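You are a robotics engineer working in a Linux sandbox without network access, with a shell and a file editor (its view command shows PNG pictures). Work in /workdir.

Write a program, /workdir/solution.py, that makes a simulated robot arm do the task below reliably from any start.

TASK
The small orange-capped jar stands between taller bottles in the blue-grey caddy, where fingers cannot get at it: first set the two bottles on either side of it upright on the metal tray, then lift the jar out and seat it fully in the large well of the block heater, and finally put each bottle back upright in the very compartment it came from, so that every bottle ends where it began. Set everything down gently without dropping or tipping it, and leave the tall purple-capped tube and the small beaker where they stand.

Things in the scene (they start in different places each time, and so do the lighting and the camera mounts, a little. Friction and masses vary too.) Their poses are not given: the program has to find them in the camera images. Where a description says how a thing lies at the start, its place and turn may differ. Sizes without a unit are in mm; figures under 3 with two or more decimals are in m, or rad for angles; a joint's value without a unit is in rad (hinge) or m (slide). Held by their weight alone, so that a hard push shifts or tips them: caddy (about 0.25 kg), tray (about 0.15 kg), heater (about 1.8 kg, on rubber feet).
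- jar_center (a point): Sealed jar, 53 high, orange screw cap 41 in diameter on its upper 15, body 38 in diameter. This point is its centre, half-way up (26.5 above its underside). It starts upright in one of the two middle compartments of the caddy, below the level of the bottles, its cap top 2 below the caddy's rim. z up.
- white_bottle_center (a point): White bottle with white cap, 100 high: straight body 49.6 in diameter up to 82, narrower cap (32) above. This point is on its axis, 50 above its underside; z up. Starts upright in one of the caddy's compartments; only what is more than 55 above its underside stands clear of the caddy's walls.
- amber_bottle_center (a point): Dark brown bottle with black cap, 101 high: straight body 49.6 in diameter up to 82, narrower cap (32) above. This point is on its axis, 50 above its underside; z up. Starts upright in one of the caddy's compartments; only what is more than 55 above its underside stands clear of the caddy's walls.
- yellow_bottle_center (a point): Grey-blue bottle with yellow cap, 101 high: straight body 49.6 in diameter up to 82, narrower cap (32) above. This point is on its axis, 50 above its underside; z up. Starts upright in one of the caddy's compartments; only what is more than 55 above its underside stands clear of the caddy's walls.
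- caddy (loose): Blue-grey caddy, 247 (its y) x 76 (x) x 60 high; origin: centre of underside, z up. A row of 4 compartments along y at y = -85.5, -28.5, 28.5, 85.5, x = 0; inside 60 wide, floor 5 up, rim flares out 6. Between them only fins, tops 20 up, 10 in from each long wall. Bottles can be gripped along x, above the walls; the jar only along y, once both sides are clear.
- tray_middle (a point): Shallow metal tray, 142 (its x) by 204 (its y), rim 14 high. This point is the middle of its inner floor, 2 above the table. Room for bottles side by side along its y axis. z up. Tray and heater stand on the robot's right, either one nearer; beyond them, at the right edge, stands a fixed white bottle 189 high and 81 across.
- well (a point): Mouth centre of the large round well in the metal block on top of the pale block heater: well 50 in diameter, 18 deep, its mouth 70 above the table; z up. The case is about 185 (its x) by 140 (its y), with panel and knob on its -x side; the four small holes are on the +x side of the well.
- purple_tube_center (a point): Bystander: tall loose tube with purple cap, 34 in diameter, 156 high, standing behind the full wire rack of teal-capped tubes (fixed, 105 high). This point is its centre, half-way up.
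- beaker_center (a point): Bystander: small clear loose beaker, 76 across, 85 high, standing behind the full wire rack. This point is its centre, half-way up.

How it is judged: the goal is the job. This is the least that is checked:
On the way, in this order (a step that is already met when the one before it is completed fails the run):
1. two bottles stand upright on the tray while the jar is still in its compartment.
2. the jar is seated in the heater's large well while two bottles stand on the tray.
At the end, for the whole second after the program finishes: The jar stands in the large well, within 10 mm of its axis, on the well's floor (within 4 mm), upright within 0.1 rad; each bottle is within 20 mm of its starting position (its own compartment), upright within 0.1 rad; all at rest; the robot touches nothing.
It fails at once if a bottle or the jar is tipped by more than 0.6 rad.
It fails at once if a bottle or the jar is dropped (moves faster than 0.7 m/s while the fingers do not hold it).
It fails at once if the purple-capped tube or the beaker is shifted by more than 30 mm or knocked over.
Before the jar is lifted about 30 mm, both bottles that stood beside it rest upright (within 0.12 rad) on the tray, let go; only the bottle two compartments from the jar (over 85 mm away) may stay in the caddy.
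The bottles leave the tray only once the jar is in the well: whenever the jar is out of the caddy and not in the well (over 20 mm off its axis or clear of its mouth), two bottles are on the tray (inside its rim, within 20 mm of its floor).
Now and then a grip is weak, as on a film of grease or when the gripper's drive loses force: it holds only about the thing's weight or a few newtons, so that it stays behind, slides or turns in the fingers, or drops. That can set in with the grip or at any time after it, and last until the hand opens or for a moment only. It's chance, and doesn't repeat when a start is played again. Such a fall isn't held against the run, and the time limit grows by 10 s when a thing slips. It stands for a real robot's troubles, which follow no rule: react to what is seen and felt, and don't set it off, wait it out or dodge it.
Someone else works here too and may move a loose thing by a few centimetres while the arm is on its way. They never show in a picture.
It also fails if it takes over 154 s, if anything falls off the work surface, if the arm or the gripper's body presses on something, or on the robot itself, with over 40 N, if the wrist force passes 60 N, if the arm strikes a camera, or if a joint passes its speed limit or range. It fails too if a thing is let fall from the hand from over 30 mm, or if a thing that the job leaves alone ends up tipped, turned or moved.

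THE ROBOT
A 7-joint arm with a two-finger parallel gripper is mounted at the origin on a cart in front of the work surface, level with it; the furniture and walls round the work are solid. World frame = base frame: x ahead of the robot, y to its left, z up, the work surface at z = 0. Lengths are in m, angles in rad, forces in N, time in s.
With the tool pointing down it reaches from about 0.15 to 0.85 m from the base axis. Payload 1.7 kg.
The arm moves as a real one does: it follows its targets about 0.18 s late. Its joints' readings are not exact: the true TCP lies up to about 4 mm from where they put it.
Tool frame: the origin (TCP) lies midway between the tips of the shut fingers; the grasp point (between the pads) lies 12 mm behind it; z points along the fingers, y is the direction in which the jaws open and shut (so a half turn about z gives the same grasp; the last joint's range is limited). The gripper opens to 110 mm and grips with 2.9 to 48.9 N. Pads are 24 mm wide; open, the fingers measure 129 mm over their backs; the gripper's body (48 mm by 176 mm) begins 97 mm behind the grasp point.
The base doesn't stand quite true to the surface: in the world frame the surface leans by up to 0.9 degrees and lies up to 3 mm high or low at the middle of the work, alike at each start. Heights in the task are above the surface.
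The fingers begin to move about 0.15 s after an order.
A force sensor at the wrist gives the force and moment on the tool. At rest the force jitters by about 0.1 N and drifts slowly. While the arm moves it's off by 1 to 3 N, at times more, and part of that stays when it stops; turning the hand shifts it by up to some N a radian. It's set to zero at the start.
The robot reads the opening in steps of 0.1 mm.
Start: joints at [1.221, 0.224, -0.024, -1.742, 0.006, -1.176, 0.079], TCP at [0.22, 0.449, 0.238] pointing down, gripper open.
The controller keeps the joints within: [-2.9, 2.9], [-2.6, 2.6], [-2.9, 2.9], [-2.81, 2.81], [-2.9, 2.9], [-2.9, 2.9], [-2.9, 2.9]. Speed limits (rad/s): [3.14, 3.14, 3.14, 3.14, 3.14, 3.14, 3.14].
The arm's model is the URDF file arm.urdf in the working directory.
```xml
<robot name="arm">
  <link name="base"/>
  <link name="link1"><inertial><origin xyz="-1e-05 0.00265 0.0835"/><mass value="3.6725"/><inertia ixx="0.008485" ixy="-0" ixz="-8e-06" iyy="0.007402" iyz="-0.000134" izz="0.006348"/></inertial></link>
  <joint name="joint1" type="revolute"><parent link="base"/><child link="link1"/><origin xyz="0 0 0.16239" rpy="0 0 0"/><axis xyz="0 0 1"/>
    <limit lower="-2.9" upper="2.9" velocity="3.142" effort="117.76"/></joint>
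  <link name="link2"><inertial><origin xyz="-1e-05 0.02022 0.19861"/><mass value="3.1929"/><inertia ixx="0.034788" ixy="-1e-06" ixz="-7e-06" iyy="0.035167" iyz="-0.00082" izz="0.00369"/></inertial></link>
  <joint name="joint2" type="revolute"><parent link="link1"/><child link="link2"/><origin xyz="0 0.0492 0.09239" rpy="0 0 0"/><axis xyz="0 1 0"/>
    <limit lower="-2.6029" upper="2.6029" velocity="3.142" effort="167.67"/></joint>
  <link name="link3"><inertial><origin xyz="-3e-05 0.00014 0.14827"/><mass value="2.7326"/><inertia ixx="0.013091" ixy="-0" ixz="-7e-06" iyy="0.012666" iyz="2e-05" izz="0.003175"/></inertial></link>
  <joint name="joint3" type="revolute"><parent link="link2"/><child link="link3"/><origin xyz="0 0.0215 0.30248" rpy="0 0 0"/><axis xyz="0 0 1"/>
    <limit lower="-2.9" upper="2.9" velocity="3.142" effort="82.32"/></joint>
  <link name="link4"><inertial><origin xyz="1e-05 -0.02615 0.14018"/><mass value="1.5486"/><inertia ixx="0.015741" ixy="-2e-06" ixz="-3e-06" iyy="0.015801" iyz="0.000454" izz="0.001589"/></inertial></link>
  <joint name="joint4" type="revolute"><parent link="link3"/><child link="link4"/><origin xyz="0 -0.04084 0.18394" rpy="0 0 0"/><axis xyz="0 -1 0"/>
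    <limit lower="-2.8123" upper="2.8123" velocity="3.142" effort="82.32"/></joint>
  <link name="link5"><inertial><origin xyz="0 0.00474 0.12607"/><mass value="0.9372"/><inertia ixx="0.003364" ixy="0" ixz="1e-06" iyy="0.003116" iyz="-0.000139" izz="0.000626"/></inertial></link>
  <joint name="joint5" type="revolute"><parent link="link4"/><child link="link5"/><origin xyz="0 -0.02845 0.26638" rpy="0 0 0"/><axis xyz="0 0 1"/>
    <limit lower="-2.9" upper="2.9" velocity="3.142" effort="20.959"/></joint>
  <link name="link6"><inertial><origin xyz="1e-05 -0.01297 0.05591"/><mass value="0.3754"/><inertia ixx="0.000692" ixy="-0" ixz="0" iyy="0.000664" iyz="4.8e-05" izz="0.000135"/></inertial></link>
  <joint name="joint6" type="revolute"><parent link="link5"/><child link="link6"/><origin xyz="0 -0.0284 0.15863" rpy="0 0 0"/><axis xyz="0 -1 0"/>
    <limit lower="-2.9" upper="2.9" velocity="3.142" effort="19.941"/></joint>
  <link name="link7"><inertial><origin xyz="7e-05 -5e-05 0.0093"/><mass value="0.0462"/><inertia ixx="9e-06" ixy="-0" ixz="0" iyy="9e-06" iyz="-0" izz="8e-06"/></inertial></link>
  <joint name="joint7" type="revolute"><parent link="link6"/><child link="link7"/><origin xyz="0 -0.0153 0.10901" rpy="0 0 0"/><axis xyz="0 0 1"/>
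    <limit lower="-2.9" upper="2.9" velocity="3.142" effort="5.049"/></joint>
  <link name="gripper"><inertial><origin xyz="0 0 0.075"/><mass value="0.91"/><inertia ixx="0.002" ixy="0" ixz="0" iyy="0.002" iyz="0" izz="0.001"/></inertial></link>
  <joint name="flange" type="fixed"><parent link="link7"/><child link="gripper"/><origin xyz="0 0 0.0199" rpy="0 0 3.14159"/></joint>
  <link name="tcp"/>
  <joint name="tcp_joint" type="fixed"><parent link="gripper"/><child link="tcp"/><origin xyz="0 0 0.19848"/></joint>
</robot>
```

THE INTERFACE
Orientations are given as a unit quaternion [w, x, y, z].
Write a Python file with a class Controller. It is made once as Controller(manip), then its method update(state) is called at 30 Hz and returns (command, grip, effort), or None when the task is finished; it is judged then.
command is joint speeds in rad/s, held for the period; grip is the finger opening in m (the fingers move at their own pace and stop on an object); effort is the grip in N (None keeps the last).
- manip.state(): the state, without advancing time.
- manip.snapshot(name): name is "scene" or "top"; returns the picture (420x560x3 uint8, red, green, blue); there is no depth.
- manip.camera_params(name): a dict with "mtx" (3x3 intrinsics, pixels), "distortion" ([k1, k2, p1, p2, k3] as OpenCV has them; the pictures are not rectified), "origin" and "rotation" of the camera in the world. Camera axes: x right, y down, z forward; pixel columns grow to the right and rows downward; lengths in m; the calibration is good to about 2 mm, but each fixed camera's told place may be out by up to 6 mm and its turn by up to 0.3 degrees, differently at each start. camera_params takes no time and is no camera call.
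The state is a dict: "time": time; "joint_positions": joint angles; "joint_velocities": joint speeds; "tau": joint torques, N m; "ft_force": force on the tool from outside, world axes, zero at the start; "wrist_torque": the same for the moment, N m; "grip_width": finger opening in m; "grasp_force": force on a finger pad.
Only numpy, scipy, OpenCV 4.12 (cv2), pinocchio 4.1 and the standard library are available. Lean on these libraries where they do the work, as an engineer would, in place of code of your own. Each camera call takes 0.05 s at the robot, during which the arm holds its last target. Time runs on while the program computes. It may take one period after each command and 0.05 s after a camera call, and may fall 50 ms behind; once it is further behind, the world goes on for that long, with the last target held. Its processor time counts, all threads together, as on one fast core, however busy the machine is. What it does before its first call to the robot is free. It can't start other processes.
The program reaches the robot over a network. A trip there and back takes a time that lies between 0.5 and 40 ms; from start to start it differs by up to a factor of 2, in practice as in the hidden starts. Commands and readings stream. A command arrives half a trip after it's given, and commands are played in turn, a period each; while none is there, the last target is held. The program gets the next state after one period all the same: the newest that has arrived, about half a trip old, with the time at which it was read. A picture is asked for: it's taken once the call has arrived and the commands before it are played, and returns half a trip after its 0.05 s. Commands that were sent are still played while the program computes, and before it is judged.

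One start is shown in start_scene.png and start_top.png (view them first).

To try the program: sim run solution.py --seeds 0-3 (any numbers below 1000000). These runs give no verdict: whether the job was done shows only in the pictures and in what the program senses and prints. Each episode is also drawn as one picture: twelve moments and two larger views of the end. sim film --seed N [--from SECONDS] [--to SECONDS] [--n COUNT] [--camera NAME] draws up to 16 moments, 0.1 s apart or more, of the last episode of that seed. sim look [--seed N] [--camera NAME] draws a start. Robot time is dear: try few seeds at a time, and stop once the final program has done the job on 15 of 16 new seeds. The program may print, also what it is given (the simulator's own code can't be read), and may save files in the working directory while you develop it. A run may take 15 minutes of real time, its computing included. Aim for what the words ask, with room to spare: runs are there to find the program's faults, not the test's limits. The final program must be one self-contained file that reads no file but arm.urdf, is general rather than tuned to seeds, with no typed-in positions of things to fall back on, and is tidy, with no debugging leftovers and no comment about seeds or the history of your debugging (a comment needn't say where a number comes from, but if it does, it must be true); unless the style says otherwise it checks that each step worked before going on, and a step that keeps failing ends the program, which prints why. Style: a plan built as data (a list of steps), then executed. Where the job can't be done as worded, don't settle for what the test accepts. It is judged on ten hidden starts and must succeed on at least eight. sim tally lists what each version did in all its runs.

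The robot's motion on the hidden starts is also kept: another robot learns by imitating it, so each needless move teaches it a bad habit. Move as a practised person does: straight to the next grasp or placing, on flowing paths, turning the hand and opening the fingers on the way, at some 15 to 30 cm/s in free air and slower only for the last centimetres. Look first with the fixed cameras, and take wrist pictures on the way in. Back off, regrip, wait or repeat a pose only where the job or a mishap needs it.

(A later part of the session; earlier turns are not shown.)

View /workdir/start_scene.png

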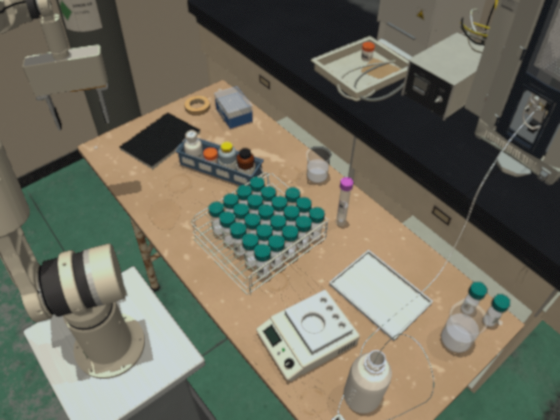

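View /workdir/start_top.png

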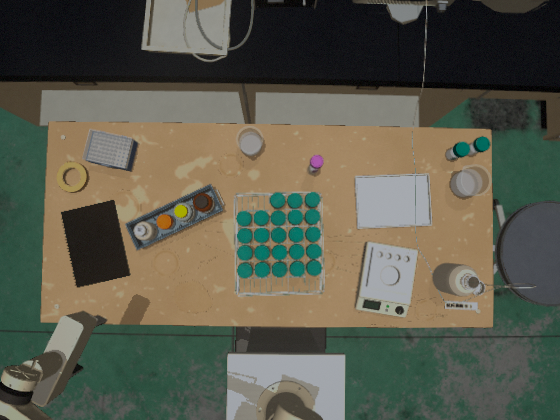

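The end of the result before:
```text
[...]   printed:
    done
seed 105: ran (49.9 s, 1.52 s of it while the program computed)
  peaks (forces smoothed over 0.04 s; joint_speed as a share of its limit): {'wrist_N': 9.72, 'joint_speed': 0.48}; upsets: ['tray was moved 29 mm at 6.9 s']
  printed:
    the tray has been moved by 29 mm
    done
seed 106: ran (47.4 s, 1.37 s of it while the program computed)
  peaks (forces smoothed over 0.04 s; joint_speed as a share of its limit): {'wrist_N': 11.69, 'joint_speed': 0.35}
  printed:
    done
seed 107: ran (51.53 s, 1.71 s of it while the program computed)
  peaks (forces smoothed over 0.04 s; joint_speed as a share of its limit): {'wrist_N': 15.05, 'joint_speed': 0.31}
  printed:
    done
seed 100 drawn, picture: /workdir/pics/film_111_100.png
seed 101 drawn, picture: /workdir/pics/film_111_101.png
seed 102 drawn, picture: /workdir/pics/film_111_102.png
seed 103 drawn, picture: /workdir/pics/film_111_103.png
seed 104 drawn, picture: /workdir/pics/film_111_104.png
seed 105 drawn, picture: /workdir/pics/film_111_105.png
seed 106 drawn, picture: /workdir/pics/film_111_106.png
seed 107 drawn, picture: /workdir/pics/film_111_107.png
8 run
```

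```bash
cd /workdir && md5sum solution.py && sim run solution.py --seeds 108-115 2>&1 | tail -80; ls pics | grep -E '_1[01][0-9]\.png'
```

```text
59d2f44c2858939c039082a96adb4f0f  solution.py
seed 108: ran (50.3 s, 1.5 s of it while the program computed)
  peaks (forces smoothed over 0.04 s; joint_speed as a share of its limit): {'wrist_N': 9.18, 'joint_speed': 0.26}; upsets: ['tray was moved 27 mm at 6.8 s']
  printed:
    the tray has been moved by 27 mm
    done
seed 109: ran (50.92 s, 1.38 s of it while the program computed)
  peaks (forces smoothed over 0.04 s; joint_speed as a share of its limit): {'wrist_N': 10.78, 'joint_speed': 0.53}
  printed:
    done
seed 110: ran (48.78 s, 1.6 s of it while the program computed)
  peaks (forces smoothed over 0.04 s; joint_speed as a share of its limit): {'wrist_N': 11.57, 'joint_speed': 0.52}
  printed:
    done
seed 111: ran (50.07 s, 1.37 s of it while the program computed)
  peaks (forces smoothed over 0.04 s; joint_speed as a share of its limit): {'wrist_N': 8.27, 'joint_speed': 0.5}
  printed:
    done
seed 112: ran (49.52 s, 1.5 s of it while the program computed)
  peaks (forces smoothed over 0.04 s; joint_speed as a share of its limit): {'wrist_N': 9.56, 'joint_speed': 0.26}
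  printed:
    done
seed 113: ran (49.08 s, 1.36 s of it while the program computed)
  peaks (forces smoothed over 0.04 s; joint_speed as a share of its limit): {'wrist_N': 9.55, 'joint_speed': 0.53}
  printed:
    done
seed 114: ran (50.38 s, 1.18 s of it while the program computed)
  peaks (forces smoothed over 0.04 s; joint_speed as a share of its limit): {'wrist_N': 9.25, 'joint_speed': 0.41}
  printed:
    done
seed 115: ran (52.85 s, 1.2 s of it while the program computed)
  peaks (forces smoothed over 0.04 s; joint_speed as a share of its limit): {'wrist_N': 9.31, 'joint_speed': 0.49}
  printed:
    stopped: the amber bottle is not seen standing in the caddy
seed 108 drawn, picture: /workdir/pics/film_119_108.png
seed 109 drawn, picture: /workdir/pics/film_119_109.png
seed 110 drawn, picture: /workdir/pics/film_119_110.png
seed 111 drawn, picture: /workdir/pics/film_119_111.png
seed 112 drawn, picture: /workdir/pics/film_119_112.png
seed 113 drawn, picture: /workdir/pics/film_119_113.png
seed 114 drawn, picture: /workdir/pics/film_119_114.png
seed 115 drawn, picture: /workdir/pics/film_119_115.png
8 run
film_111_100.png
film_111_101.png
film_111_102.png
film_111_103.png
film_111_104.png
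film_111_105.png
film_111_106.png
film_111_107.png
film_119_108.png
film_119_109.png
film_119_110.png
film_119_111.png
film_119_112.png
film_119_113.png
film_119_114.png
film_119_115.png
```

View /workdir/pics/film_119_115.png

```bash
cd /workdir && cat solution.py | sed -n 1,520p
```

```bash
cd /workdir && sed -n 520,1100p solution.py; ls dev
```

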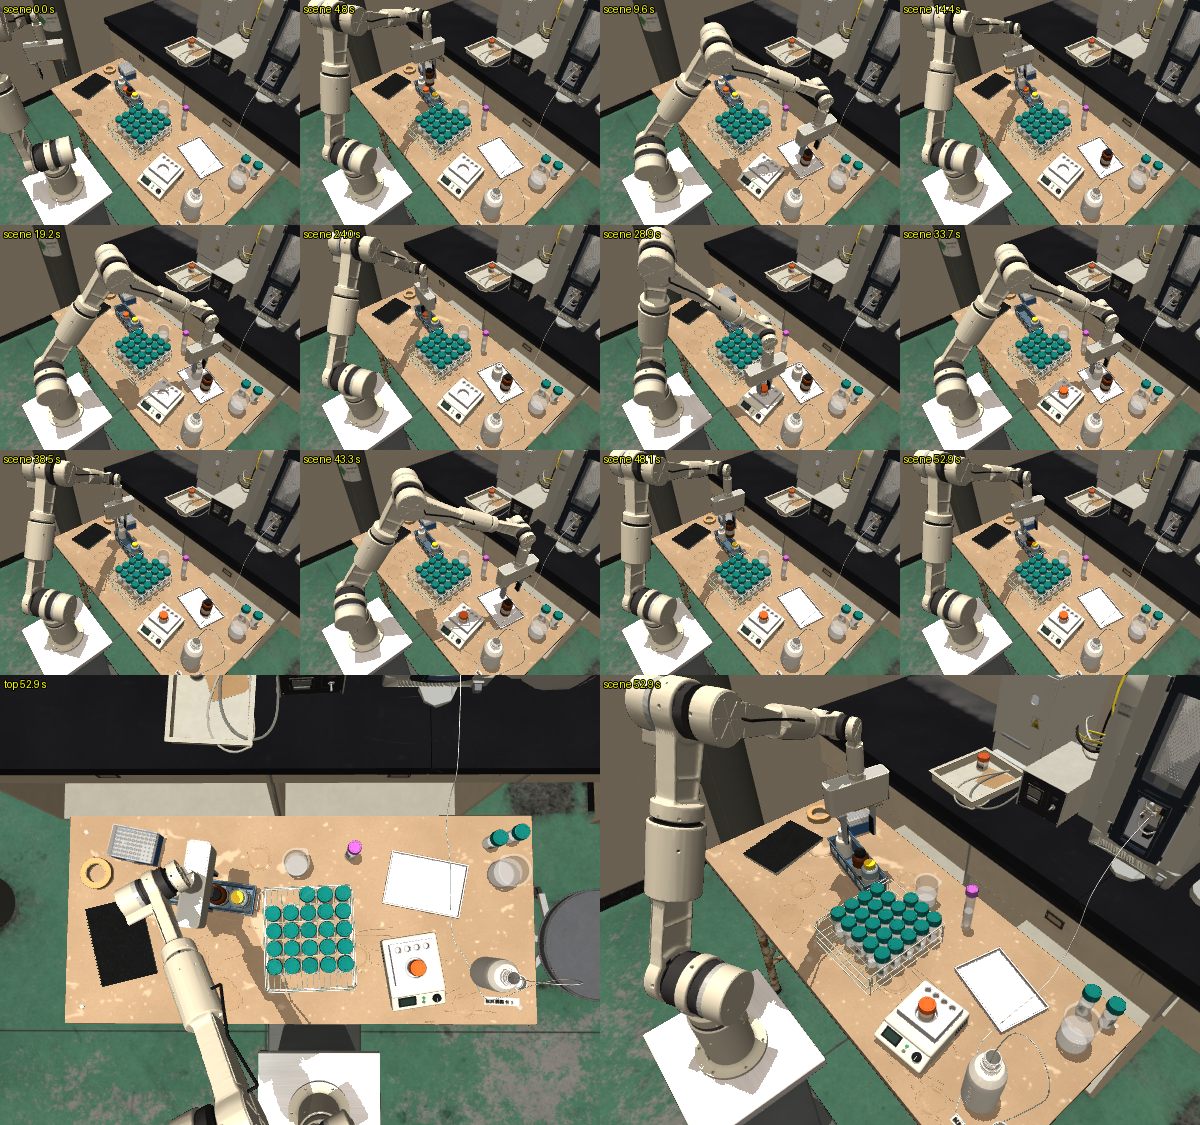

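```text
"""Clears two bottles from a caddy, seats the jar between them in a heater, and puts them back.

Things are found by fitting their outlines to the pictures. The top camera measures, and is
tied to the arm by sighting the hand at every pause. The scene camera, which can see under the
hand, checks on the way in that the goal has not been moved. Things are set down by touch.

A pose is [x, y, z, yaw]: of a thing's underside, or of the TCP with yaw along the jaws.
"""
from collections import deque, namedtuple
from copy import copy
from dataclasses import dataclass, field

import cv2
import numpy as np
import pinocchio as pin
from scipy.ndimage import gaussian_filter1d
from scipy.optimize import least_squares
from scipy.spatial.transform import Rotation

cv2.setNumThreads(1)

PERIOD = 1 / 30
ATTEMPTS = 4

FREE_SPEED, CLOSE_SPEED, TOUCH_SPEED = 0.27, 0.12, 0.009
ACCELERATION, CORNERING, TURN_RATE = 0.55, 0.9, 1.3
JOINT_SPEED, JOINT7_RANGE = 2.6, 2.72
CORNER_RISE, CORNER_RUN = 0.04, 0.09  # size of the rounded corners of a path
HEADROOM = 0.008                     # above the tallest thing, before moving sideways
OPENING, EFFORT = 0.076, 16.0
EMPTY = 0.026                        # below this opening there is nothing in the hand

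COMPARTMENTS = (-0.0855, -0.0285, 0.0285, 0.0855)
TRAY_SPACING = 0.072                 # between the two bottles on the tray
TRAY_ROOM = 0.070                    # how far from the tray's middle a bottle is set at most
TRAY_FLOOR = (0.050, 0.082)          # how far from the tray's middle a thing can stand inside the rim
RACK_HEIGHT = 0.106
RACK_MARGIN = 20                     # how far the rack's frame reaches beyond its caps, mm
CAP_HANG, CAP_LENGTH = 0.100, 0.019  # for a bottle that is held by its cap
LONGEST_SLIDE = 0.028                # how far a thing can slide down and still be held as before
PLAY = 0.007                         # how far off its place a thing can stand in well or compartment
WORK_AREA = (240, 820, -420, 560)    # x and y ranges in which things are looked for, mm
UP = np.array([0, 0, 1.0, 0])


class Mishap(Exception):
    """Something went wrong that another attempt may mend."""


class Missed(Mishap):
    """A thing is not where the fingers went for it."""


class Blocked(Mishap):
    """A thing met something on the way to its place, and may have turned in the fingers."""


class GiveUp(Exception):
    """The job cannot go on."""


# ---------------------------------------------------------------- shapes

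LIGHT, BLUE = 0, 1      # channels: brightness, and blue against red, which shadows barely change

# A convex body whose outline shows in a channel: higher inside (+1), lower (-1) or either (0).
Solid = namedtuple("Solid", "corners channel sign")


def turn(yaw):
    return pin.rpy.rpyToMatrix(0, 0, yaw)


def to_world(points, pose):
    return np.asarray(points) @ turn(pose[3]).T + pose[:3]


def to_local(points, pose):
    return (np.asarray(points) - pose[:3]) @ turn(pose[3])


def apart(a, b):
    return np.linalg.norm(a[:2] - b[:2])


def disc(radius, z, x=0, y=0):
    """Points round a level circle given in mm."""
    angle = np.linspace(0, 2 * np.pi, 24, endpoint=False)
    return np.c_[x + radius * np.cos(angle), y + radius * np.sin(angle), np.full(24, z)] / 1000


def plate(x0, x1, y0, y1, z):
    """Corners of a level rectangle given in mm."""
    return np.array([[x0, y0, z], [x1, y0, z], [x1, y1, z], [x0, y1, z]]) / 1000


def solid(channel, sign, *faces):
    return Solid(np.vstack(faces), channel, sign)


def hand_section(z):
    return np.vstack([disc(10, z, x, y) for x in (-78, 78) for y in (-14, 14)])


HAND = [solid(LIGHT, 1, hand_section(200)),
        solid(LIGHT, 0, hand_section(200), hand_section(124))]
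CADDY = [solid(BLUE, 1, plate(-38, 38, -123.5, 123.5, 60)),
         solid(BLUE, 1, plate(-38, 38, -123.5, 123.5, 60), plate(-32, 32, -117, 117, 0))]
TRAY = [solid(BLUE, 1, plate(-71, 71, -102, 102, 14), plate(-71, 71, -102, 102, 0))]
HEATER = [solid(LIGHT, -1, disc(25, 70)),                                              # well
          *(solid(LIGHT, -1, disc(8, 70, 50, y)) for y in (-36, -12, 12, 36)),         # holes
          solid(LIGHT, 1, plate(-37, 65, -55, 55, 70)),                                # block
          solid(LIGHT, 1, plate(-60, 77, -68, 68, 53), plate(-104, 0, -68, 68, 29)),   # case
          solid(LIGHT, -1, plate(-73, -73, 8, 52, 46), plate(-95, -95, 8, 52, 37)),    # display
          solid(LIGHT, -1, disc(11, 45, -86.5, -45))]                                  # knob
JAR = [solid(BLUE, -1, disc(20.3, 53), disc(20.3, 40))]
BODY = (disc(24, 0), disc(24.8, 10), disc(24.8, 76))
BOTTLES = {     # the body comes last
    "yellow bottle": [solid(BLUE, -1, disc(15.3, 88), disc(15.3, 101)), solid(LIGHT, -1, *BODY)],
    "amber bottle": [solid(BLUE, 1, disc(15, 85), disc(15, 101)),
                     solid(BLUE, -1, disc(24.8, 60), disc(24.8, 76)),
                     solid(LIGHT, -1, *BODY, disc(15, 101))],
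    "white bottle": [solid(LIGHT, 1, disc(14.3, 100)), solid(LIGHT, -1, disc(4, 100)),
                     solid(LIGHT, -1, *BODY[:2], disc(24.8, 65))],
}


@dataclass(eq=False)
class Thing:
    name: str
    shape: list
    height: float
    floor: float = 0.0          # of a holder: the height at which things stand in it
    width: float = 0.0          # of an item: its width between the pads
    hang: float = 0.0           # of an item: how far its underside hangs below the fingertips
    pose: np.ndarray = None     # as the top camera has it
    holder: "Thing" = None
    support: float = 0.0        # how well it matched at the last sighting from above
    missed: int = 0             # looks in a row that should have shown it and did not
    scene_offset: np.ndarray = field(default_factory=lambda: np.zeros(4))   # scene camera less top

    @property
    def upper(self):
        """The parts of an item that show when it stands in the caddy."""
        return self.shape[:-1] or self.shape


# ---------------------------------------------------------------- pictures

Match = namedtuple("Match", "pose support")


class Camera:
    def __init__(self, params):
        self.mtx, self.distortion = np.array(params["mtx"]), np.array(params["distortion"])
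        self.origin = np.array(params["origin"])
        self.rotation = Rotation.from_quat(params["rotation"], scalar_first=True).as_matrix()

    def project(self, points):
        local = (np.reshape(points, (-1, 3)) - self.origin) @ self.rotation
        zero = np.zeros(3)
        return cv2.projectPoints(local, zero, zero, self.mtx, self.distortion)[0][:, 0]

    def at_height(self, pixels, z):
        pixels = np.reshape(pixels, (-1, 1, 2)).astype(float)
        flat = cv2.undistortPoints(pixels, self.mtx, self.distortion)[:, 0]
        rays = np.c_[flat, np.ones(len(flat))] @ self.rotation.T
        return self.origin + rays * (z - self.origin[2]) / rays[:, 2:]

    def pixels_per_metre(self, point):
        return self.mtx[0, 0] / max((point - self.origin) @ self.rotation[:, 2], 0.2)


class Picture:
    """A camera picture with its colours taken relative to those of the work surface."""

    def __init__(self, camera, image):
        self.camera = camera
        self.area = np.zeros(image.shape[:2], np.uint8)
        self.cover(self.area, plate(*WORK_AREA, 0))
        surface = np.median(image[::6, ::6][self.area[::6, ::6] > 0], axis=0)
        self.red, self.green, self.blue = (
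            plane.astype(np.float32) / float(level) for plane, level in zip(cv2.split(image), surface))
        self.channels = {LIGHT: 0.4 * (self.red + self.green) + 0.2 * self.blue,
                         BLUE: 2 * (self.blue - self.red) / (self.blue + self.red + 0.4)}

    def teal(self):
        return (self.green > 1.8 * self.red + 0.1) & (self.green > 0.65 * self.blue)

    def hide(self, mask):
        """Leaves the masked pixels out of every later fit."""
        for channel in self.channels.values():
            channel[mask] = np.nan

    def cover(self, mask, corners):
        """Draws the convex body with these corners into a mask."""
        cv2.fillConvexPoly(mask, cv2.convexHull(self.camera.project(corners).astype(np.int32)), 1)

    def without(self, bodies):
        """A copy in which convex bodies, given by their corners, are hidden."""
        mask, other = np.zeros_like(self.area), copy(self)
        for corners in bodies:
            self.cover(mask, corners)
        other.channels = {key: channel.copy() for key, channel in self.channels.items()}
        other.hide(mask > 0)
        return other

    def densest(self, mask, z):
        """Where on the plane at height z the mask is densest, or None if it is nearly empty."""
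        density = cv2.GaussianBlur((mask * self.area).astype(np.float32), (0, 0), 4)
        _, peak, _, pixel = cv2.minMaxLoc(density)
        return self.camera.at_height(pixel, z)[0] if peak > 0.3 else None

    def outline(self, shape, pose, spacing):
        """Points along a shape's outline, with their inward normals in the picture."""
        rows = []
        for corners, channel, sign in shape:
            pixels = self.camera.project(to_world(corners, pose))
            ring = cv2.convexHull(pixels.astype(np.float32), returnPoints=False)[:, 0]
            ring = np.r_[ring, ring[0]]
            sides = np.diff(pixels[ring], axis=0)
            lengths = np.linalg.norm(sides, axis=1)
            run = np.r_[0, np.cumsum(lengths)]
            at = np.arange(spacing / 2, run[-1], spacing)
            side = np.searchsorted(run, at) - 1
            rows.append(np.column_stack([*(np.interp(at, run, c) for c in corners[ring].T),
                                         sides[side, ::-1] * [-1, 1] / lengths[side, None],
                                         np.tile([channel, sign], (len(at), 1))]))
        rows = np.vstack(rows)
        return rows[:, :3], rows[:, 3:5], rows[:, 5:]

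    def contrast(self, pixels, inward, kinds):
        """Contrast across outline point i if it lay at pixels[i, j]; NaN where hidden."""
        result = np.zeros(pixels.shape[:2], np.float32)
        for key, channel in self.channels.items():
            rows = kinds[:, 0] == key
            if rows.any():
                inner, outer = (
                    cv2.remap(channel, (pixels[rows] + step * inward[rows, None]).astype(np.float32),
                              None, cv2.INTER_LINEAR, borderValue=np.nan) for step in (0.75, -0.75))
                result[rows] = inner - outer
        sign = kinds[:, 1:].astype(np.float32)
        return np.where(sign == 0, np.abs(result), result * sign)

    def exposure(self, shape, pose):
        """The share of a shape's outline that is not hidden."""
        points, inward, kinds = self.outline(shape, pose, 4)
        pixels = self.camera.project(to_world(points, pose))
        return np.isfinite(self.contrast(pixels[:, None], inward, kinds)).mean()

    def search(self, shape, pose, reach, turns=(0,)):
        """The best match within reach of a pose and over the given turns."""
        count = round(reach / 0.003)
        shifts = 0.003 * np.mgrid[-count:count + 1, -count:count + 1].reshape(2, -1).T
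        shifts = shifts[np.linalg.norm(shifts, axis=1) <= reach]
        found = []
        for yaw in turns:
            trial = pose + [0, 0, 0, yaw]
            points, inward, kinds = self.outline(shape, trial, 4)
            world = to_world(points, trial)
            pixels = self.camera.project(world)
            slopes = np.stack([self.camera.project(world + 0.01 * axis) - pixels
                               for axis in np.eye(3)[:2]], axis=1) / 0.01
            contrast = self.contrast(pixels[:, None] + shifts @ slopes, inward, kinds)
            score = np.nansum(np.tanh(contrast / 0.15), axis=0) / len(points)
            found.append((score.max(), trial + [*shifts[score.argmax()], 0, 0]))
        return self.fit(shape, max(found, key=lambda entry: entry[0])[1], turning=len(turns) > 1)

    def fit(self, shape, pose, turning=False, reaches=(3, 2, 1.5)):
        """Pulls a nearly right pose onto the edges; support is the share of outline they bear out."""
        pose = pose.copy()
        free = [0, 1, 3] if turning else [0, 1]
        points, inward, kinds = self.outline(shape, pose, 2)

        def across(trial):
            return (self.camera.project(to_world(points, trial)) * inward).sum(1)

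        slopes = np.column_stack([across(pose + 1e-3 * axis) - across(pose)
                                  for axis in np.eye(4)[free]]) / 1e-3
        for reach in reaches:
            offsets = np.arange(-reach, reach + 0.1, 0.25)
            pixels = self.camera.project(to_world(points, pose))
            contrast = self.contrast(pixels[:, None] + offsets[:, None] * inward[:, None], inward, kinds)
            shown = np.isfinite(contrast).all(1)
            contrast = gaussian_filter1d(np.nan_to_num(contrast), 1.2, axis=1)
            edge, strength = offsets[contrast.argmax(1)], contrast.max(1)
            weight = shown * (np.abs(edge) < reach) * (strength > 0.05) * np.tanh(strength / 0.15)
            miss = edge
            for _ in range(5):
                robust = np.sqrt(weight / (1 + (3 * miss / reach) ** 2))
                move = np.linalg.lstsq(slopes * robust[:, None], edge * robust, rcond=0.01)[0]
                miss = edge - slopes @ move
            pose[free] += move
        return Match(pose, weight[np.abs(miss) < 0.8].sum() / max(shown.sum(), 0.5 * len(shown)))


# ---------------------------------------------------------------- the arm

class Arm:
    """Kinematics with the tool pointing down and joint 3 left still."""

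    DOWN = np.array([[0, 1, 0], [1, 0, 0], [0, 0, -1.0]])
    MOVING = [0, 1, 3, 4, 5, 6]
    LINK_RADII = {2: 0.075, 3: 0.075, 4: 0.06, 5: 0.045, 6: 0.035}
    JOINT_RADII = {4: 0.10, 6: 0.085}

    def __init__(self):
        self.model = pin.buildModelFromUrdf("arm.urdf")
        self.data = self.model.createData()
        self.tcp = self.model.getFrameId("tcp")

    def pose(self, joints):
        pin.framesForwardKinematics(self.model, self.data, joints)
        frame = self.data.oMf[self.tcp]
        return np.r_[frame.translation, np.arctan2(frame.rotation[1, 1], frame.rotation[0, 1])]

    def solve(self, pose, joints):
        joints, rotation = joints.copy(), turn(pose[3]) @ self.DOWN
        for _ in range(3):
            jacobian = pin.computeFrameJacobian(self.model, self.data, joints, self.tcp,
                                                pin.LOCAL_WORLD_ALIGNED)[:, self.MOVING]
            frame = pin.updateFramePlacement(self.model, self.data, self.tcp)
            error = np.r_[pose[:3] - frame.translation, pin.log3(rotation @ frame.rotation.T)]
            joints[self.MOVING] += np.linalg.solve(jacobian.T @ jacobian + 1e-5 * np.eye(6),
                                                   jacobian.T @ error)
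        return np.clip(joints, self.model.lowerPositionLimit + 0.03, self.model.upperPositionLimit - 0.03)

    def silhouette(self, picture, joints, opening, hang):
        """A generous mask of the arm, its hand and what hangs from the hand."""
        camera, mask = picture.camera, np.zeros_like(picture.area)
        pose = self.pose(joints)
        origins = [placement.translation for placement in self.data.oMi]
        capsules = [(origins[i], origins[i + 1], radius) for i, radius in self.LINK_RADII.items()]
        capsules += [(origins[i], origins[i], radius) for i, radius in self.JOINT_RADII.items()]
        for a, b, radius in capsules:
            ends = camera.project([a, b]).astype(int).tolist()
            cv2.line(mask, *ends, 1, int(2 * radius * camera.pixels_per_metre((a + b) / 2)))
        jaw = 500 * opening
        boxes = [(-94, 94, 30, 100, 225), (jaw - 4, jaw + 14, 16, -4, 110), (-jaw - 14, 4 - jaw, 16, -4, 110)]
        if hang:
            boxes.append((-27, 27, 27, -1000 * hang - 4, 40))
        for x0, x1, half, *levels in boxes:
            corners = np.vstack([plate(x0, x1, -half, half, z) for z in levels])
            picture.cover(mask, to_world(corners, pose))
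        return mask > 0


def arch(start, goal, cruise, clear):
    """Points from start up to the cruising height, across and down to goal.

    The corners are rounded from the heights in clear, one for each end, upwards.
    """
    t = np.linspace(0, 1, 40)[:, None]
    rise, over = np.r_[start[:2], max(cruise, start[2])], np.r_[goal[:2], cruise]
    run = (over - rise) * min(CORNER_RUN / apart(start, goal), 0.5)
    up, down = (np.r_[0, 0, max(end[2], z) - top[2]] for end, z, top in zip((start, goal), clear, (rise, over)))
    return np.vstack([start, rise + (1 - t) ** 2 * up + t ** 2 * run,
                      over - (1 - t) ** 2 * run + t ** 2 * down, goal])


def timed(points, yaws, end_speed):
    """Poses a period apart along a path, within the limits on speed, acceleration and turning."""
    run = np.r_[0, np.cumsum(np.linalg.norm(np.diff(points, axis=0), axis=1))] + 1e-7 * np.arange(len(points))
    along, step = np.linspace(0, run[-1], int(run[-1] / 0.002) + 4, retstep=True)
    path = np.column_stack([np.interp(along, run, c) for c in points.T])
    level = np.r_[0, np.cumsum(np.linalg.norm(np.diff(path[:, :2], axis=0), axis=1) + 0.02 * step)]
    share = level / level[-1]
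    yaw = yaws[0] + (yaws[1] - yaws[0]) * share ** 2 * (3 - 2 * share)
    heading = gaussian_filter1d(np.gradient(path, step, axis=0), 3, axis=0, mode="nearest")
    curvature = np.linalg.norm(np.gradient(heading, step, axis=0), axis=1)
    speed = np.minimum(FREE_SPEED, np.sqrt(CORNERING / (curvature + 1e-6)))
    middle = np.searchsorted(share, 0.5)    # one swell of speed, without surges between the corners
    speed[middle::-1] = np.minimum.accumulate(speed[middle::-1])
    speed[middle:] = np.minimum.accumulate(speed[middle:])
    speed = np.minimum(speed, TURN_RATE / (np.abs(np.gradient(yaw, step)) + 1e-6))
    speed[0], speed[-1] = 0, min(speed[-1], end_speed)
    for i in range(1, len(speed)):
        speed[i] = min(speed[i], np.sqrt(speed[i - 1] ** 2 + 2 * ACCELERATION * step))
    for i in reversed(range(len(speed) - 1)):
        speed[i] = min(speed[i], np.sqrt(speed[i + 1] ** 2 + 2 * ACCELERATION * step))
    times = np.r_[0, np.cumsum(2 * step / (speed[1:] + speed[:-1]))]
    ticks = np.linspace(0, times[-1], int(times[-1] / PERIOD) + 2)[1:]
    return np.column_stack([np.interp(ticks, times, c) for c in (*path.T, yaw)])


# ---------------------------------------------------------------- what is where

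class Bench:
    """The things on the work surface, kept up to date from the pictures."""

    REACH, TURNS = 0.051, (-0.24, -0.12, 0, 0.12, 0.24)
    SEEN = 0.25     # the least support that counts as a sighting

    def __init__(self):
        self.caddy = Thing("caddy", CADDY, 0.060, floor=0.005)
        self.tray = Thing("tray", TRAY, 0.014, floor=0.002)
        self.heater = Thing("heater", HEATER, 0.070, floor=0.052)
        self.tube = Thing("purple tube", [], 0.156)
        self.jar = Thing("jar", JAR, 0.053, width=0.041, hang=0.026)
        self.bottles = [Thing(name, shape, 0.101, width=0.0496, hang=0.063) for name, shape in BOTTLES.items()]
        self.holders = [self.heater, self.tray, self.caddy]
        self.items = [self.jar, *self.bottles]
        self.taken = None       # the item that has been picked up and is not yet standing again
        self.row = {}           # compartment number -> the item that started there
        self.rack = None        # corners of the rectangle round the rack's caps
        self.sightings = []     # (pose of the hand, the top camera's error there)
        self.skew = np.zeros(4)  # the top camera's error as shift in x and y, scale and roll

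    def contents(self, holder):
        return [item for item in self.items if item.holder is holder]

    @staticmethod
    def skew_effect(pose):
        x, y = pose[:2] - np.mean(np.reshape(WORK_AREA, (2, 2)), axis=1) / 1000
        return np.array([[1, 0, x, -y], [0, 1, y, x]])

    def camera_error(self, pose):
        """Where the top camera puts things near pose, less where the arm's joints put them."""
        return np.r_[self.skew_effect(pose) @ self.skew, 0, 0]

    def sight_hand(self, top, hand):
        expected, reach = hand + self.camera_error(hand), 0.006 if self.sightings else 0.021
        match = top.search(HAND, expected, reach)
        if match.support < self.SEEN or apart(match.pose, expected) > reach:
            return
        self.sightings.append((hand, (match.pose - hand)[:2]))
        rows = np.vstack([self.skew_effect(at) for at, _ in self.sightings] + [0.3 * np.eye(4)[2:]])
        errors = np.concatenate([error for _, error in self.sightings] + [np.zeros(2)])
        self.skew = least_squares(lambda skew: 1000 * (rows @ skew - errors), self.skew,
                                  jac=lambda _: 1000 * rows, loss="soft_l1", f_scale=1.5).x

    def survey(self, top, scene):
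        """Finds everything from scratch."""
        self.find_tube(top)
        self.find_rack(top)
        self.find_caddy(self.without_rack(top))
        self.find_tray_and_heater(top)
        for thing in (self.tray, self.heater):
            self.compare_views(thing, scene, 0.024)
        self.caddy.scene_offset = (self.tray.scene_offset + self.heater.scene_offset) / 2
        self.compare_views(self.caddy, scene, 0.009)

    def find_tube(self, top):
        purple = (top.blue > 1.8 * top.green + 0.1) & (top.red > 1.2 * top.green)
        cap = top.densest(purple, self.tube.height)
        if cap is not None:
            self.tube.pose = np.r_[cap[:2], 0, 0]

    def find_rack(self, top):
        caps = cv2.morphologyEx(top.teal() * top.area, cv2.MORPH_CLOSE, np.ones((7, 7), np.uint8))
        blobs = cv2.findContours(caps, cv2.RETR_EXTERNAL, cv2.CHAIN_APPROX_SIMPLE)[0]
        if not blobs:
            raise GiveUp("the rack is not in sight")
        box = cv2.boxPoints(cv2.minAreaRect(max(blobs, key=cv2.contourArea)))
        self.rack = top.camera.at_height(box, RACK_HEIGHT)

    def without_rack(self, top):
        """The rack's wires overhang their neighbours and would pass for edges of these."""
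        return top.without([self.rack[:, None] + disc(RACK_MARGIN, 0)])

    def find_caddy(self, top):
        orange = (top.red > 0.55) & (top.green < 0.8 * top.red) & (top.blue < 0.5 * top.red)
        cap = top.densest(orange, self.caddy.floor + self.jar.height)
        if cap is None:
            raise GiveUp("the jar is not in sight")
        match = top.search(CADDY, np.r_[cap[:2], 0, 0], 0.039, np.arange(-1.5, 1.6, 0.075))
        if match.support < 0.5:
            raise GiveUp("the caddy is not in sight")
        self.caddy.pose = match.pose
        spots = [self.spot(self.caddy, y) for y in COMPARTMENTS]
        self.row[min((1, 2), key=lambda number: apart(spots[number], cap))] = self.jar
        for bottle in self.bottles:     # the white one comes last and takes what is left
            support = {number: top.search(bottle.upper, spots[number], 0.012).support
                       for number in range(4) if number not in self.row}
            self.row[max(support, key=support.get)] = bottle
        for number, item in self.row.items():
            item.pose, item.holder = spots[number], self.caddy
        caps = self.full_shape(self.caddy)[len(CADDY):]
        self.shift(self.caddy, top.search(caps, self.caddy.pose, 0.015).pose)

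    def find_tray_and_heater(self, top):
        """They are the two broadest pale patches on the robot's right."""
        pale = ((top.channels[BLUE] > 0.15) & ~top.teal()) * top.area
        depth = cv2.distanceTransform(cv2.medianBlur(pale, 5), cv2.DIST_L2, 5)
        places = []
        while len(places) < 2 and depth.max() > 10:
            pixel = cv2.minMaxLoc(depth)[3]
            cv2.circle(depth, pixel, 48, 0, -1)
            point = top.camera.at_height(pixel, 0.03)[0]
            if point[1] < 0:
                places.append(np.r_[point[:2], 0, 0])
        if len(places) < 2:
            raise GiveUp("the tray and the heater are not both in sight")
        turns = np.arange(-0.5, 0.55, 0.1)
        trays = [top.search(TRAY, place, self.REACH, turns) for place in places]
        which = int(trays[1].support > trays[0].support)
        for thing, match in ((self.tray, trays[which]),
                             (self.heater, top.search(HEATER, places[1 - which], self.REACH, turns))):
            if match.support < self.SEEN:
                raise GiveUp(f"the {thing.name} is not in sight")
            thing.pose = match.pose

    def spot(self, holder, y):
        """The pose of a thing standing in a holder at y on its middle line."""
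        return np.r_[to_world([0, y, holder.floor], holder.pose), holder.pose[3]]

    def full_shape(self, thing):
        """The caddy is known by what stands in it as well as by its walls."""
        shape = list(thing.shape)
        if thing is self.caddy:
            for item in self.contents(thing):
                shift = to_local(item.pose[:3], thing.pose)
                shape += [part._replace(corners=part.corners + shift) for part in item.upper]
        return shape

    def shift(self, thing, pose):
        """Gives a thing a new pose; what stands in it goes along."""
        for item in self.contents(thing):
            item.pose = np.r_[to_world(to_local(item.pose[:3], thing.pose), pose), pose[3]]
        thing.pose = pose
```

```text
        thing.pose = pose

    def apart_from(self, item, picture, sideways):
        """The picture with the other standing items hidden."""
        return picture.without(
            to_world(np.vstack([part.corners for part in other.shape]), other.pose + sideways * other.scene_offset)
            for other in self.items if other not in (item, self.taken))

    def moved_to(self, thing, shape, picture, expected):
        """A thing's new pose, if the picture clearly favours that over the expected one."""
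        turning = thing in self.holders
        here = picture.fit(shape, expected, turning, reaches=(1.5,))
        there = picture.search(shape, expected, self.REACH, self.TURNS if turning else (0,))
        far = apart(there.pose, expected) > 0.011 or abs(there.pose[3] - expected[3]) > 0.1
        return there.pose if far and there.support > max(1.25 * here.support, 0.35) else None

    def review(self, top, scene):
        """Updates all that the top camera has a clear view of, and notes how the other sees it."""
        self.find_tube(top)
        top = self.without_rack(top)
        for thing in self.holders + self.items:
            is_holder, in_caddy = thing in self.holders, thing.holder is self.caddy
            shape = thing.upper if in_caddy else self.full_shape(thing)
            if thing is self.taken or top.exposure(shape, thing.pose) < (0.7 if is_holder else 0.85):
                continue
            view = top if is_holder else self.apart_from(thing, top, False)
            pose = None if in_caddy else self.moved_to(thing, shape, view, thing.pose)
            match = view.fit(shape, thing.pose if pose is None else pose, is_holder)
            thing.missed = 0 if match.support > self.SEEN else thing.missed + 1
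            if thing.missed:
                continue
            thing.support = match.support
            if apart(match.pose, thing.pose) > (0.0015 if is_holder else 0.004):
                self.shift(thing, match.pose)
            if not in_caddy:
                self.compare_views(thing, scene)

    def compare_views(self, thing, scene, reach=0.006):
        """Notes how far the scene camera puts a thing from where the top camera does."""
        shape = self.full_shape(thing)
        if scene.exposure(shape, thing.pose) > 0.6:
            match = scene.search(shape, thing.pose + thing.scene_offset, reach)
            if match.support > self.SEEN:
                thing.scene_offset = scene.fit(shape, match.pose, thing in self.holders).pose - thing.pose

    def glance(self, scene, thing):
        """Follows a thing and its holder in the scene camera; tells whether it has been moved."""
        before = thing.pose
        if thing.holder is not None:
            self.glance(scene, thing.holder)
        if thing.holder is not self.caddy:
            view = scene if thing in self.holders else self.apart_from(thing, scene, True)
            pose = self.moved_to(thing, self.full_shape(thing), view, thing.pose + thing.scene_offset)
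            if pose is not None:
                self.shift(thing, pose - thing.scene_offset)
        return thing.pose is not before

    def recheck_caddy(self, top):
        """The side view can mistake the caddy's place along its length, so the top view decides."""
        shape = self.full_shape(self.caddy)
        match = self.without_rack(top).search(shape, self.caddy.pose, self.REACH, self.TURNS)
        if match.support > 0.5:
            self.caddy.scene_offset = self.caddy.scene_offset + self.caddy.pose - match.pose
            self.shift(self.caddy, match.pose)

    def shows(self, scene, item):
        """Whether the scene camera sees an item upright in its place."""
        return scene.search(item.upper, item.pose + item.holder.scene_offset, 0.006).support > self.SEEN

    def footing(self, item, camera, pose):
        """The holder and the true pose of an item that the camera matched at pose."""
        pixel = camera.project(pose[:3] + [0, 0, item.height])

        def at(z):
            return np.r_[camera.at_height(pixel, z + item.height)[0, :2], z, 0]

        if item is self.jar and apart(at(self.heater.floor), self.heater.pose) < PLAY:
            return self.heater, at(self.heater.floor)
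        for holder, half in ((self.caddy, (0.02, 0.105)), (self.tray, TRAY_FLOOR)):
            if (np.abs(to_local(at(holder.floor)[:3], holder.pose)[:2]) < half).all():
                return holder, at(holder.floor) + [0, 0, 0, holder.pose[3]]
        if (np.abs(to_local(at(self.heater.height)[:3], self.heater.pose)[:2]) < 0.06).all():
            return None, at(self.heater.height)
        inside = cv2.pointPolygonTest(self.rack[:, :2].astype(np.float32), at(RACK_HEIGHT)[:2].tolist(), True)
        return None, at(RACK_HEIGHT if inside > -0.005 else 0)

    def find_fallen(self, item, top, scene, near):
        """Looks for an item standing somewhere near where it was lost; both cameras must agree."""
        top, scene = self.apart_from(item, top, False), self.apart_from(item, scene, True)
        offset = min(self.holders, key=lambda holder: apart(holder.pose, near)).scene_offset * [1, 1, 0, 0]
        found = []
        for x, y in 0.07 * np.mgrid[-2:3, -2:3].reshape(2, -1).T:
            match = top.search(item.shape, np.r_[near[:2] + [x, y], 0, 0], self.REACH)
            holder, pose = self.footing(item, top.camera, match.pose)
            shape = item.upper if holder is self.caddy else item.shape
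            above, aside = top.fit(shape, pose), scene.search(shape, pose + offset, 0.009)
            if above.support > 0.75 * item.support and aside.support > 0.35:
                found.append((above.support + aside.support, holder, above.pose, aside.pose))
        if not found:
            return False
        _, holder, pose, scene_pose = max(found, key=lambda entry: entry[0])
        item.holder, item.pose, item.scene_offset = holder, pose, scene_pose - pose
        item.missed, self.taken = 0, None
        return True

    def tallest_between(self, start, goal):
        """The height of the tallest thing near the straight way from start to goal."""
        way = np.linspace(start[:2], goal[:2], 30)
        if self.tube.pose is None:      # unseen, so it may be anywhere
            return self.tube.height
        near = [thing for thing in [self.tube, *self.items] if thing is not self.taken
                and np.linalg.norm(way - thing.pose[:2], axis=1).min() < 0.11]
        return max([RACK_HEIGHT] + [thing.pose[2] + thing.height for thing in near])

    def clear_height(self, holder, *items):
        """The lowest height at which it is safe to move sideways over a holder and items."""
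        tops = [item.pose[2] + item.height + HEADROOM for item in items]
        if holder is not None:
            tops += [item.pose[2] + item.height + HEADROOM for item in self.contents(holder)]
            tops.append(holder.height + 0.03)
        return max(tops)


# ---------------------------------------------------------------- the job

# Move item to y on holder's middle line, provided that the results of the steps in needs still stand.
Step = namedtuple("Step", "item holder y needs", defaults=[()])


def make_plan(bench):
    middle = next(number for number, item in bench.row.items() if item is bench.jar)
    right, left = middle - 1, middle + 1
    clear = [Step(bench.row[right], bench.tray, -TRAY_SPACING / 2),
             Step(bench.row[left], bench.tray, TRAY_SPACING / 2)]
    seat = Step(bench.jar, bench.heater, 0, needs=clear)
    restore = [Step(bench.row[number], bench.caddy, COMPARTMENTS[number], needs=[seat])
               for number in (left, right)]
    return [*clear, seat, *restore]


class Controller:
    """Runs the plan. Methods that take time are generators that yield once a period."""

    def __init__(self, manip):
        self.manip, self.arm, self.bench = manip, Arm(), Bench()
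        self.cameras = {name: Camera(manip.camera_params(name)) for name in ("top", "scene")}
        self.state = None
        self.joints = None      # the joint targets sent so far
        self.aim = None         # the pose that the TCP is told to take
        self.opening = OPENING
        self.hang = 0.0         # how far the held item hangs below the fingertips
        self.held_width = None  # the opening at which it is held, while that is watched
        self.lifting_from = None  # where it was picked up, while the grip's force is watched
        self.faltered = False   # the grip has dipped, so the item may hang lower
        self.pushes, self.squeezes = deque(maxlen=9), deque(maxlen=8)
        self.job = self.run()

    def update(self, state):
        self.state = state
        self.pushes.append(state["ft_force"][2])
        self.squeezes.append(state["grasp_force"])
        if self.joints is None:
            self.joints = np.array(state["joint_positions"])
            self.aim = self.arm.pose(self.joints)
        try:
            next(self.job)
        except StopIteration:
            return None
        except GiveUp as reason:
            print(f"stopped: {reason}")
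            return None
        speeds = (self.arm.solve(self.aim, self.joints) - self.joints) / PERIOD
        speeds /= max(1, np.abs(speeds).max() / JOINT_SPEED)
        self.joints = self.joints + speeds * PERIOD
        return speeds, self.opening, EFFORT

    def run(self):
        self.look(first=True)
        plan = make_plan(self.bench)
        for step in plan:
            yield from self.execute(step)
        last = plan[-1]
        yield from self.rise(self.bench.clear_height(last.holder) + 0.04)
        yield from self.pause(0.2)
        _, scene = self.look()
        self.require({step.item: step for step in plan}.values())
        if not self.bench.shows(scene, last.item):
            raise GiveUp(f"the {last.item.name} is not seen standing in the {last.holder.name}")
        print("done")

    def execute(self, step):
        for _ in range(ATTEMPTS):
            origin = Step(step.item, step.item.holder, None)
            try:
                yield from self.pick(step)
                yield from self.put(step)
            except Mishap as mishap:
                print(f"{step.item.name}: {mishap}")
                yield from self.recover(mishap, step, origin)
            if self.arrived(step):
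                return
        raise GiveUp(f"the {step.item.name} did not get to the {step.holder.name} in {ATTEMPTS} attempts")

    def require(self, steps):
        for step in steps:
            if not self.arrived(step) or step.item.missed > 1:
                raise GiveUp(f"the {step.item.name} is not standing in its place in the {step.holder.name}")

    def arrived(self, step):
        if step.item.holder is not step.holder:
            return False
        if step.holder is self.bench.tray:
            return (np.abs(to_local(step.item.pose[:3], step.holder.pose)[:2]) < TRAY_FLOOR).all()
        return apart(step.item.pose, self.destination(step)) < 0.010

    def destination(self, step):
        """Where a step's item is to stand; a step without y means where it stood last."""
        if step.y is None:
            return step.item.pose
        y, bench = step.y, self.bench
        if step.holder is bench.tray:
            for other in bench.contents(bench.tray):
                if other is not step.item:
                    taken = to_local(other.pose[:3], bench.tray.pose)[1]
                    if abs(y - taken) < TRAY_SPACING:
                        sides = (taken - TRAY_SPACING, taken + TRAY_SPACING)
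                        y = np.clip(min(sides, key=abs), -TRAY_ROOM, TRAY_ROOM)
        pose = bench.spot(step.holder, y)
        if step.holder is bench.heater:
            pose[3] = bench.tray.pose[3]    # any turn suits the well; the next grasp is on the tray
        return pose

    # ------------------------------------------------------------ sensing

    def hand(self):
        return self.arm.pose(self.state["joint_positions"])

    def snapshot(self, name):
        image = self.manip.snapshot(name)
        self.state = self.manip.state()
        return Picture(self.cameras[name], image)

    def hide_arm(self, picture, hang):
        picture.hide(self.arm.silhouette(picture, self.state["joint_positions"], self.state["grip_width"], hang))
        return picture

    def side_view(self, hang):
        scene = self.hide_arm(self.snapshot("scene"), hang)
        scene.hide(cv2.dilate(scene.teal().astype(np.uint8), np.ones((5, 5), np.uint8)) > 0)
        return scene

    def look(self, hang=0.0, first=False):
        """Looks with both cameras while the arm is still."""
        scene, top = self.side_view(hang), self.snapshot("top")
        self.bench.sight_hand(top, self.hand())
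        if first:
            self.bench.survey(top, scene)
        self.bench.review(self.hide_arm(top, hang), scene)
        return top, scene

    def touched(self, speed):
        """Whether the upward force has just jumped by more than moving at this speed explains."""
        return self.pushes[-1] - np.median(self.pushes) > 1.15 + 30 * speed

    # ------------------------------------------------------------ moving

    def tick(self):
        """Lets a period pass, watching the grip. A limp one matters while it is easy to put back."""
        yield
        if self.held_width is not None and self.state["grip_width"] < self.held_width - 0.004:
            raise Mishap("it is slipping out of the fingers")
        if self.lifting_from is not None and self.squeezes[-1] < 0.7 * EFFORT:
            self.faltered = True
            if max(self.squeezes) < 0.5 * EFFORT and apart(self.aim, self.lifting_from) < 0.03:
                raise Mishap("the grip has lost its force")

    def pause(self, seconds):
        for _ in range(round(seconds / PERIOD)):
            yield from self.tick()

    def wait_for(self, condition, seconds):
        end = self.state["time"] + seconds
        while not condition() and self.state["time"] < end:
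            yield from self.tick()
        return condition()

    def trace(self, points, yaw, end_speed=0.0):
        for pose in timed(np.array(points), (self.aim[3], yaw), end_speed):
            self.aim = pose
            yield from self.tick()

    def halt(self):
        """Stops a descent where the hand is, not at the target that runs ahead of it."""
        self.aim = self.aim + UP * max(self.hand()[2] - self.aim[2], 0)
        yield

    def rise(self, z):
        if z > self.aim[2]:
            yield from self.trace([self.aim[:3], [*self.aim[:2], z]], self.aim[3])

    def hand_pose(self, item, holder, pose, z):
        """The hand's pose at height z over an item's pose, with the nearer of the two equal turns."""
        goal = pose - self.bench.camera_error(pose)
        if item is self.bench.jar and holder is self.bench.caddy:
            goal[3] += np.pi / 2
        swing = np.arctan2(goal[1], goal[0]) - np.arctan2(self.aim[1], self.aim[0])
        turns = goal[3] - self.aim[3] + np.pi * np.arange(-3, 4)
        allowed = turns[np.abs(self.joints[6] + swing - turns) < JOINT7_RANGE]
        return np.r_[goal[:2], z, self.aim[3] + min(allowed, key=abs)]

    def is_under(self, goal):
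        return apart(self.aim, goal) < 0.003 and self.aim[2] < goal[2] and abs(self.aim[3] - goal[3]) < 0.1

    def travel(self, goal, end_speed=0.0):
        """Takes the hand to goal: in an arch, unless it is almost over it already."""
        start = self.aim
        if apart(start, goal) < 0.06:
            yield from self.rise(goal[2] - 0.002)
            yield from self.trace([self.aim[:3], goal[:3]], goal[3])
            return
        clear = [self.bench.tallest_between(a, b) + self.hang + HEADROOM
                 for a, b in ((start, start), (goal, goal), (start, goal))]
        cruise = max(clear[2], goal[2]) + CORNER_RISE
        yield from self.trace(arch(start[:3], goal[:3], cruise, clear[:2]), goal[3], end_speed)

    def approach(self, thing, goal):
        """Comes in over goal(), following thing if a last glance shows that it was moved."""
        for _ in range(ATTEMPTS):
            yield from self.travel(goal(), CLOSE_SPEED)
            before = thing and thing.pose
            if thing is None or not self.bench.glance(self.side_view(self.hang), thing):
                return
            if self.bench.caddy in (thing, thing.holder):
                self.bench.recheck_caddy(self.hide_arm(self.snapshot("top"), self.hang))
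            print(f"the {thing.name} has been moved by {1000 * apart(thing.pose, before):.0f} mm")
        raise GiveUp(f"the {thing.name} does not stay in one place")

    def lower(self, z, least_speed, beyond=0.0):
        """Descends, slowing towards z, until beyond it or touching; gives the height of a touch."""
        while self.aim[2] > z - beyond:
            speed = np.clip(3.5 * (self.aim[2] - z - 0.001), least_speed, CLOSE_SPEED)
            self.aim = self.aim - UP * min(speed * PERIOD, self.aim[2] - z + beyond + 1e-9)
            yield from self.tick()
            if self.touched(speed):
                yield from self.halt()
                return self.aim[2]
        return None

    # ------------------------------------------------------------ handling

    def pick(self, step):
        item = step.item

        def goal():
            return self.hand_pose(item, item.holder, item.pose, self.bench.clear_height(item.holder, item))

        if not self.is_under(goal()):
            yield from self.approach(item, goal)
        z = item.pose[2] + item.hang
        touch = yield from self.lower(z, 0.04)
        if touch is not None and touch > z + 0.006:
            raise Missed("the fingers met something on the way down")
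        yield from self.pause(0.07)
        self.opening = 0.0
        yield from self.pause(0.17)
        self.look(item.hang)
        self.require(step.needs)
        firm = yield from self.wait_for(lambda: self.state["grasp_force"] > 0.7 * EFFORT, 0.5)
        if abs(self.state["grip_width"] - item.width) > 0.004:
            raise Missed("it is not between the fingers")
        if not firm:
            raise Mishap("the fingers do not close firmly")
        self.bench.taken, item.holder, self.hang = item, None, item.hang
        self.held_width, self.lifting_from = self.state["grip_width"], self.aim

    def put(self, step, slack=0.007):
        """Sets the held item down; it may hang up to slack less far than is assumed."""
        item, holder, bench = step.item, step.holder, self.bench
        nudge = np.zeros(4)

        def goal():
            pose = self.destination(step)
            clear = bench.clear_height(holder) if holder else pose[2] + 0.03
            return self.hand_pose(item, holder, pose + nudge, clear + self.hang)

        for attempt in range(ATTEMPTS):
            if attempt or not self.is_under(goal()):
                yield from self.approach(holder, goal)
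            floor = self.destination(step)[2]
            caution = 0.018 * self.faltered
            touch = yield from self.lower(floor + self.hang + caution, TOUCH_SPEED, slack + caution)
            early = 0.0 if touch is None else touch - self.hang - floor
            if early > LONGEST_SLIDE:
                raise Blocked(f"it met something {1000 * early:.0f} mm above its place")
            miss = self.miss_of_place(step, early) if holder and early > 0.010 else None
            if miss is None:
                break
            print(f"{item.name}: it is caught {1000 * np.linalg.norm(miss):.0f} mm aside of its place")
            nudge -= miss * max(1, PLAY / np.linalg.norm(miss))
        else:
            raise GiveUp(f"the {item.name} cannot be set down")
        yield from self.release(step, floor + (early if abs(early) < 0.006 else 0), nudge)

    def miss_of_place(self, step, early):
        """After an early touch: how far aside the item is caught, or None if it just hangs low."""
        scene, shape, offset = self.snapshot("scene"), step.item.upper, step.holder.scene_offset
        hand = self.hand() + self.bench.camera_error(self.aim) + offset * [1, 1, 0, 0]
        underside = scene.search(HAND, hand, 0.018).pose - UP * self.hang
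        caught, slid = (scene.search(shape, underside - UP * drop, 0.018) for drop in (0, early))
        if caught.support < Bench.SEEN or apart(slid.pose, underside) < apart(caught.pose, underside):
            return None
        self.bench.glance(self.hide_arm(scene, self.hang), step.holder)
        return (caught.pose - self.destination(step) - offset) * [1, 1, 0, 0]

    def release(self, step, z, nudge):
        """Opens the hand and notes that the item stands under it, on a floor at height z."""
        item, hang, yaw = step.item, self.hang, self.destination(step)[3]
        self.let_go()
        yield from self.pause(0.1)
        self.look(hang)
        item.pose = np.r_[(self.aim + self.bench.camera_error(self.aim) - nudge)[:2], z, yaw]
        item.holder, item.missed, self.bench.taken = step.holder, 0, None
        if step.holder:
            item.scene_offset = step.holder.scene_offset * [1, 1, 0, 0]
        yield from self.fingers_open()

    def let_go(self):
        self.held_width = self.lifting_from = None
        self.hang, self.faltered, self.opening = 0.0, False, OPENING

    def fingers_open(self):
        if not (yield from self.wait_for(lambda: self.state["grip_width"] > OPENING - 0.012, 2.0)):
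            raise GiveUp("the fingers do not open")

    def recover(self, mishap, step, origin):
        """Leaves the hand empty and the item standing in a known place."""
        item, near = step.item, self.hand()
        lifted = self.bench.taken is item
        for attempt in range(ATTEMPTS if lifted else 0):
            self.held_width = self.lifting_from = None
            yield from self.halt()
            yield from self.fingers_still()
            width = self.state["grip_width"]
            if width < EMPTY:
                break
            if attempt == ATTEMPTS - 1:
                raise GiveUp(f"the {item.name} cannot be set down anywhere")
            by_cap = item is not self.bench.jar and width < item.width - 0.004
            self.hang, self.held_width = CAP_HANG if by_cap else item.hang, width
            ends = [origin] if isinstance(mishap, Blocked) else [origin, step]
            nearer = min(ends, key=lambda end: apart(self.aim, self.destination(end)))
            try:
                return (yield from self.put(nearer, slack=0.007 + CAP_LENGTH * by_cap))
            except Mishap as again:
                print(f"{item.name}: {again}")
                mishap, near = again, self.hand()
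        stayed_behind = (lifted and near[2] < item.pose[2] + item.height + 0.02
                         and apart(near + self.bench.camera_error(near), item.pose) < 0.006)
        self.let_go()
        yield from self.fingers_open()
        if stayed_behind:
            item.holder, self.bench.taken = origin.holder, None
        elif lifted or isinstance(mishap, Missed):
            yield from self.seek(item, near)

    def fingers_still(self):
        widths = deque(maxlen=4)

        def steady():
            widths.append(self.state["grip_width"])
            return widths[-1] < EMPTY or (len(widths) == widths.maxlen and np.ptp(widths) < 0.0005)

        yield from self.wait_for(steady, 1.0)

    def seek(self, item, near):
        """Swings the arm to the left, out of the cameras' way, and finds where an item stands."""
        bearing = np.arctan2(self.aim[1], self.aim[0])
        aside = min(bearing + 0.7, 1.2)
        height = max(self.aim[2], self.bench.tube.height + 0.03)
        yield from self.travel(np.array([0.4 * np.cos(aside), 0.4 * np.sin(aside), height,
                                         self.aim[3] + aside - bearing]))
        for _ in range(ATTEMPTS):
            yield from self.pause(0.3)
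            if self.bench.find_fallen(item, *self.look(), near):
                return
        raise GiveUp(f"the {item.name} fell and is not to be seen standing upright")
cal.pkl
cap
capture.py
ctl1.py
go.sh
inj.py
inj_a.py
inj_b.py
inj_c.py
inj_d.py
log
m_top.png
old
p1.py
p2.py
p3.py
probe.py
rec.py
rec_a.py
rec_b.py
rec_c.py
rec_d.py
rec_tail.py
res.pkl
set2
set3
set4
set5
t1.py
t10.py
t11.py
t12.py
t13.py
t14.py
t15.py
t16.py
t17.py
t18.py
t19.py
t2.py
t20.py
t21.py
t3.py
t4.py
t5.py
t6.py
t7.py
t8.py
t9.py
u.py
v1.py
vis.py
wells.pkl
z.png
z2.png
z_scene.png
z_top.png
```

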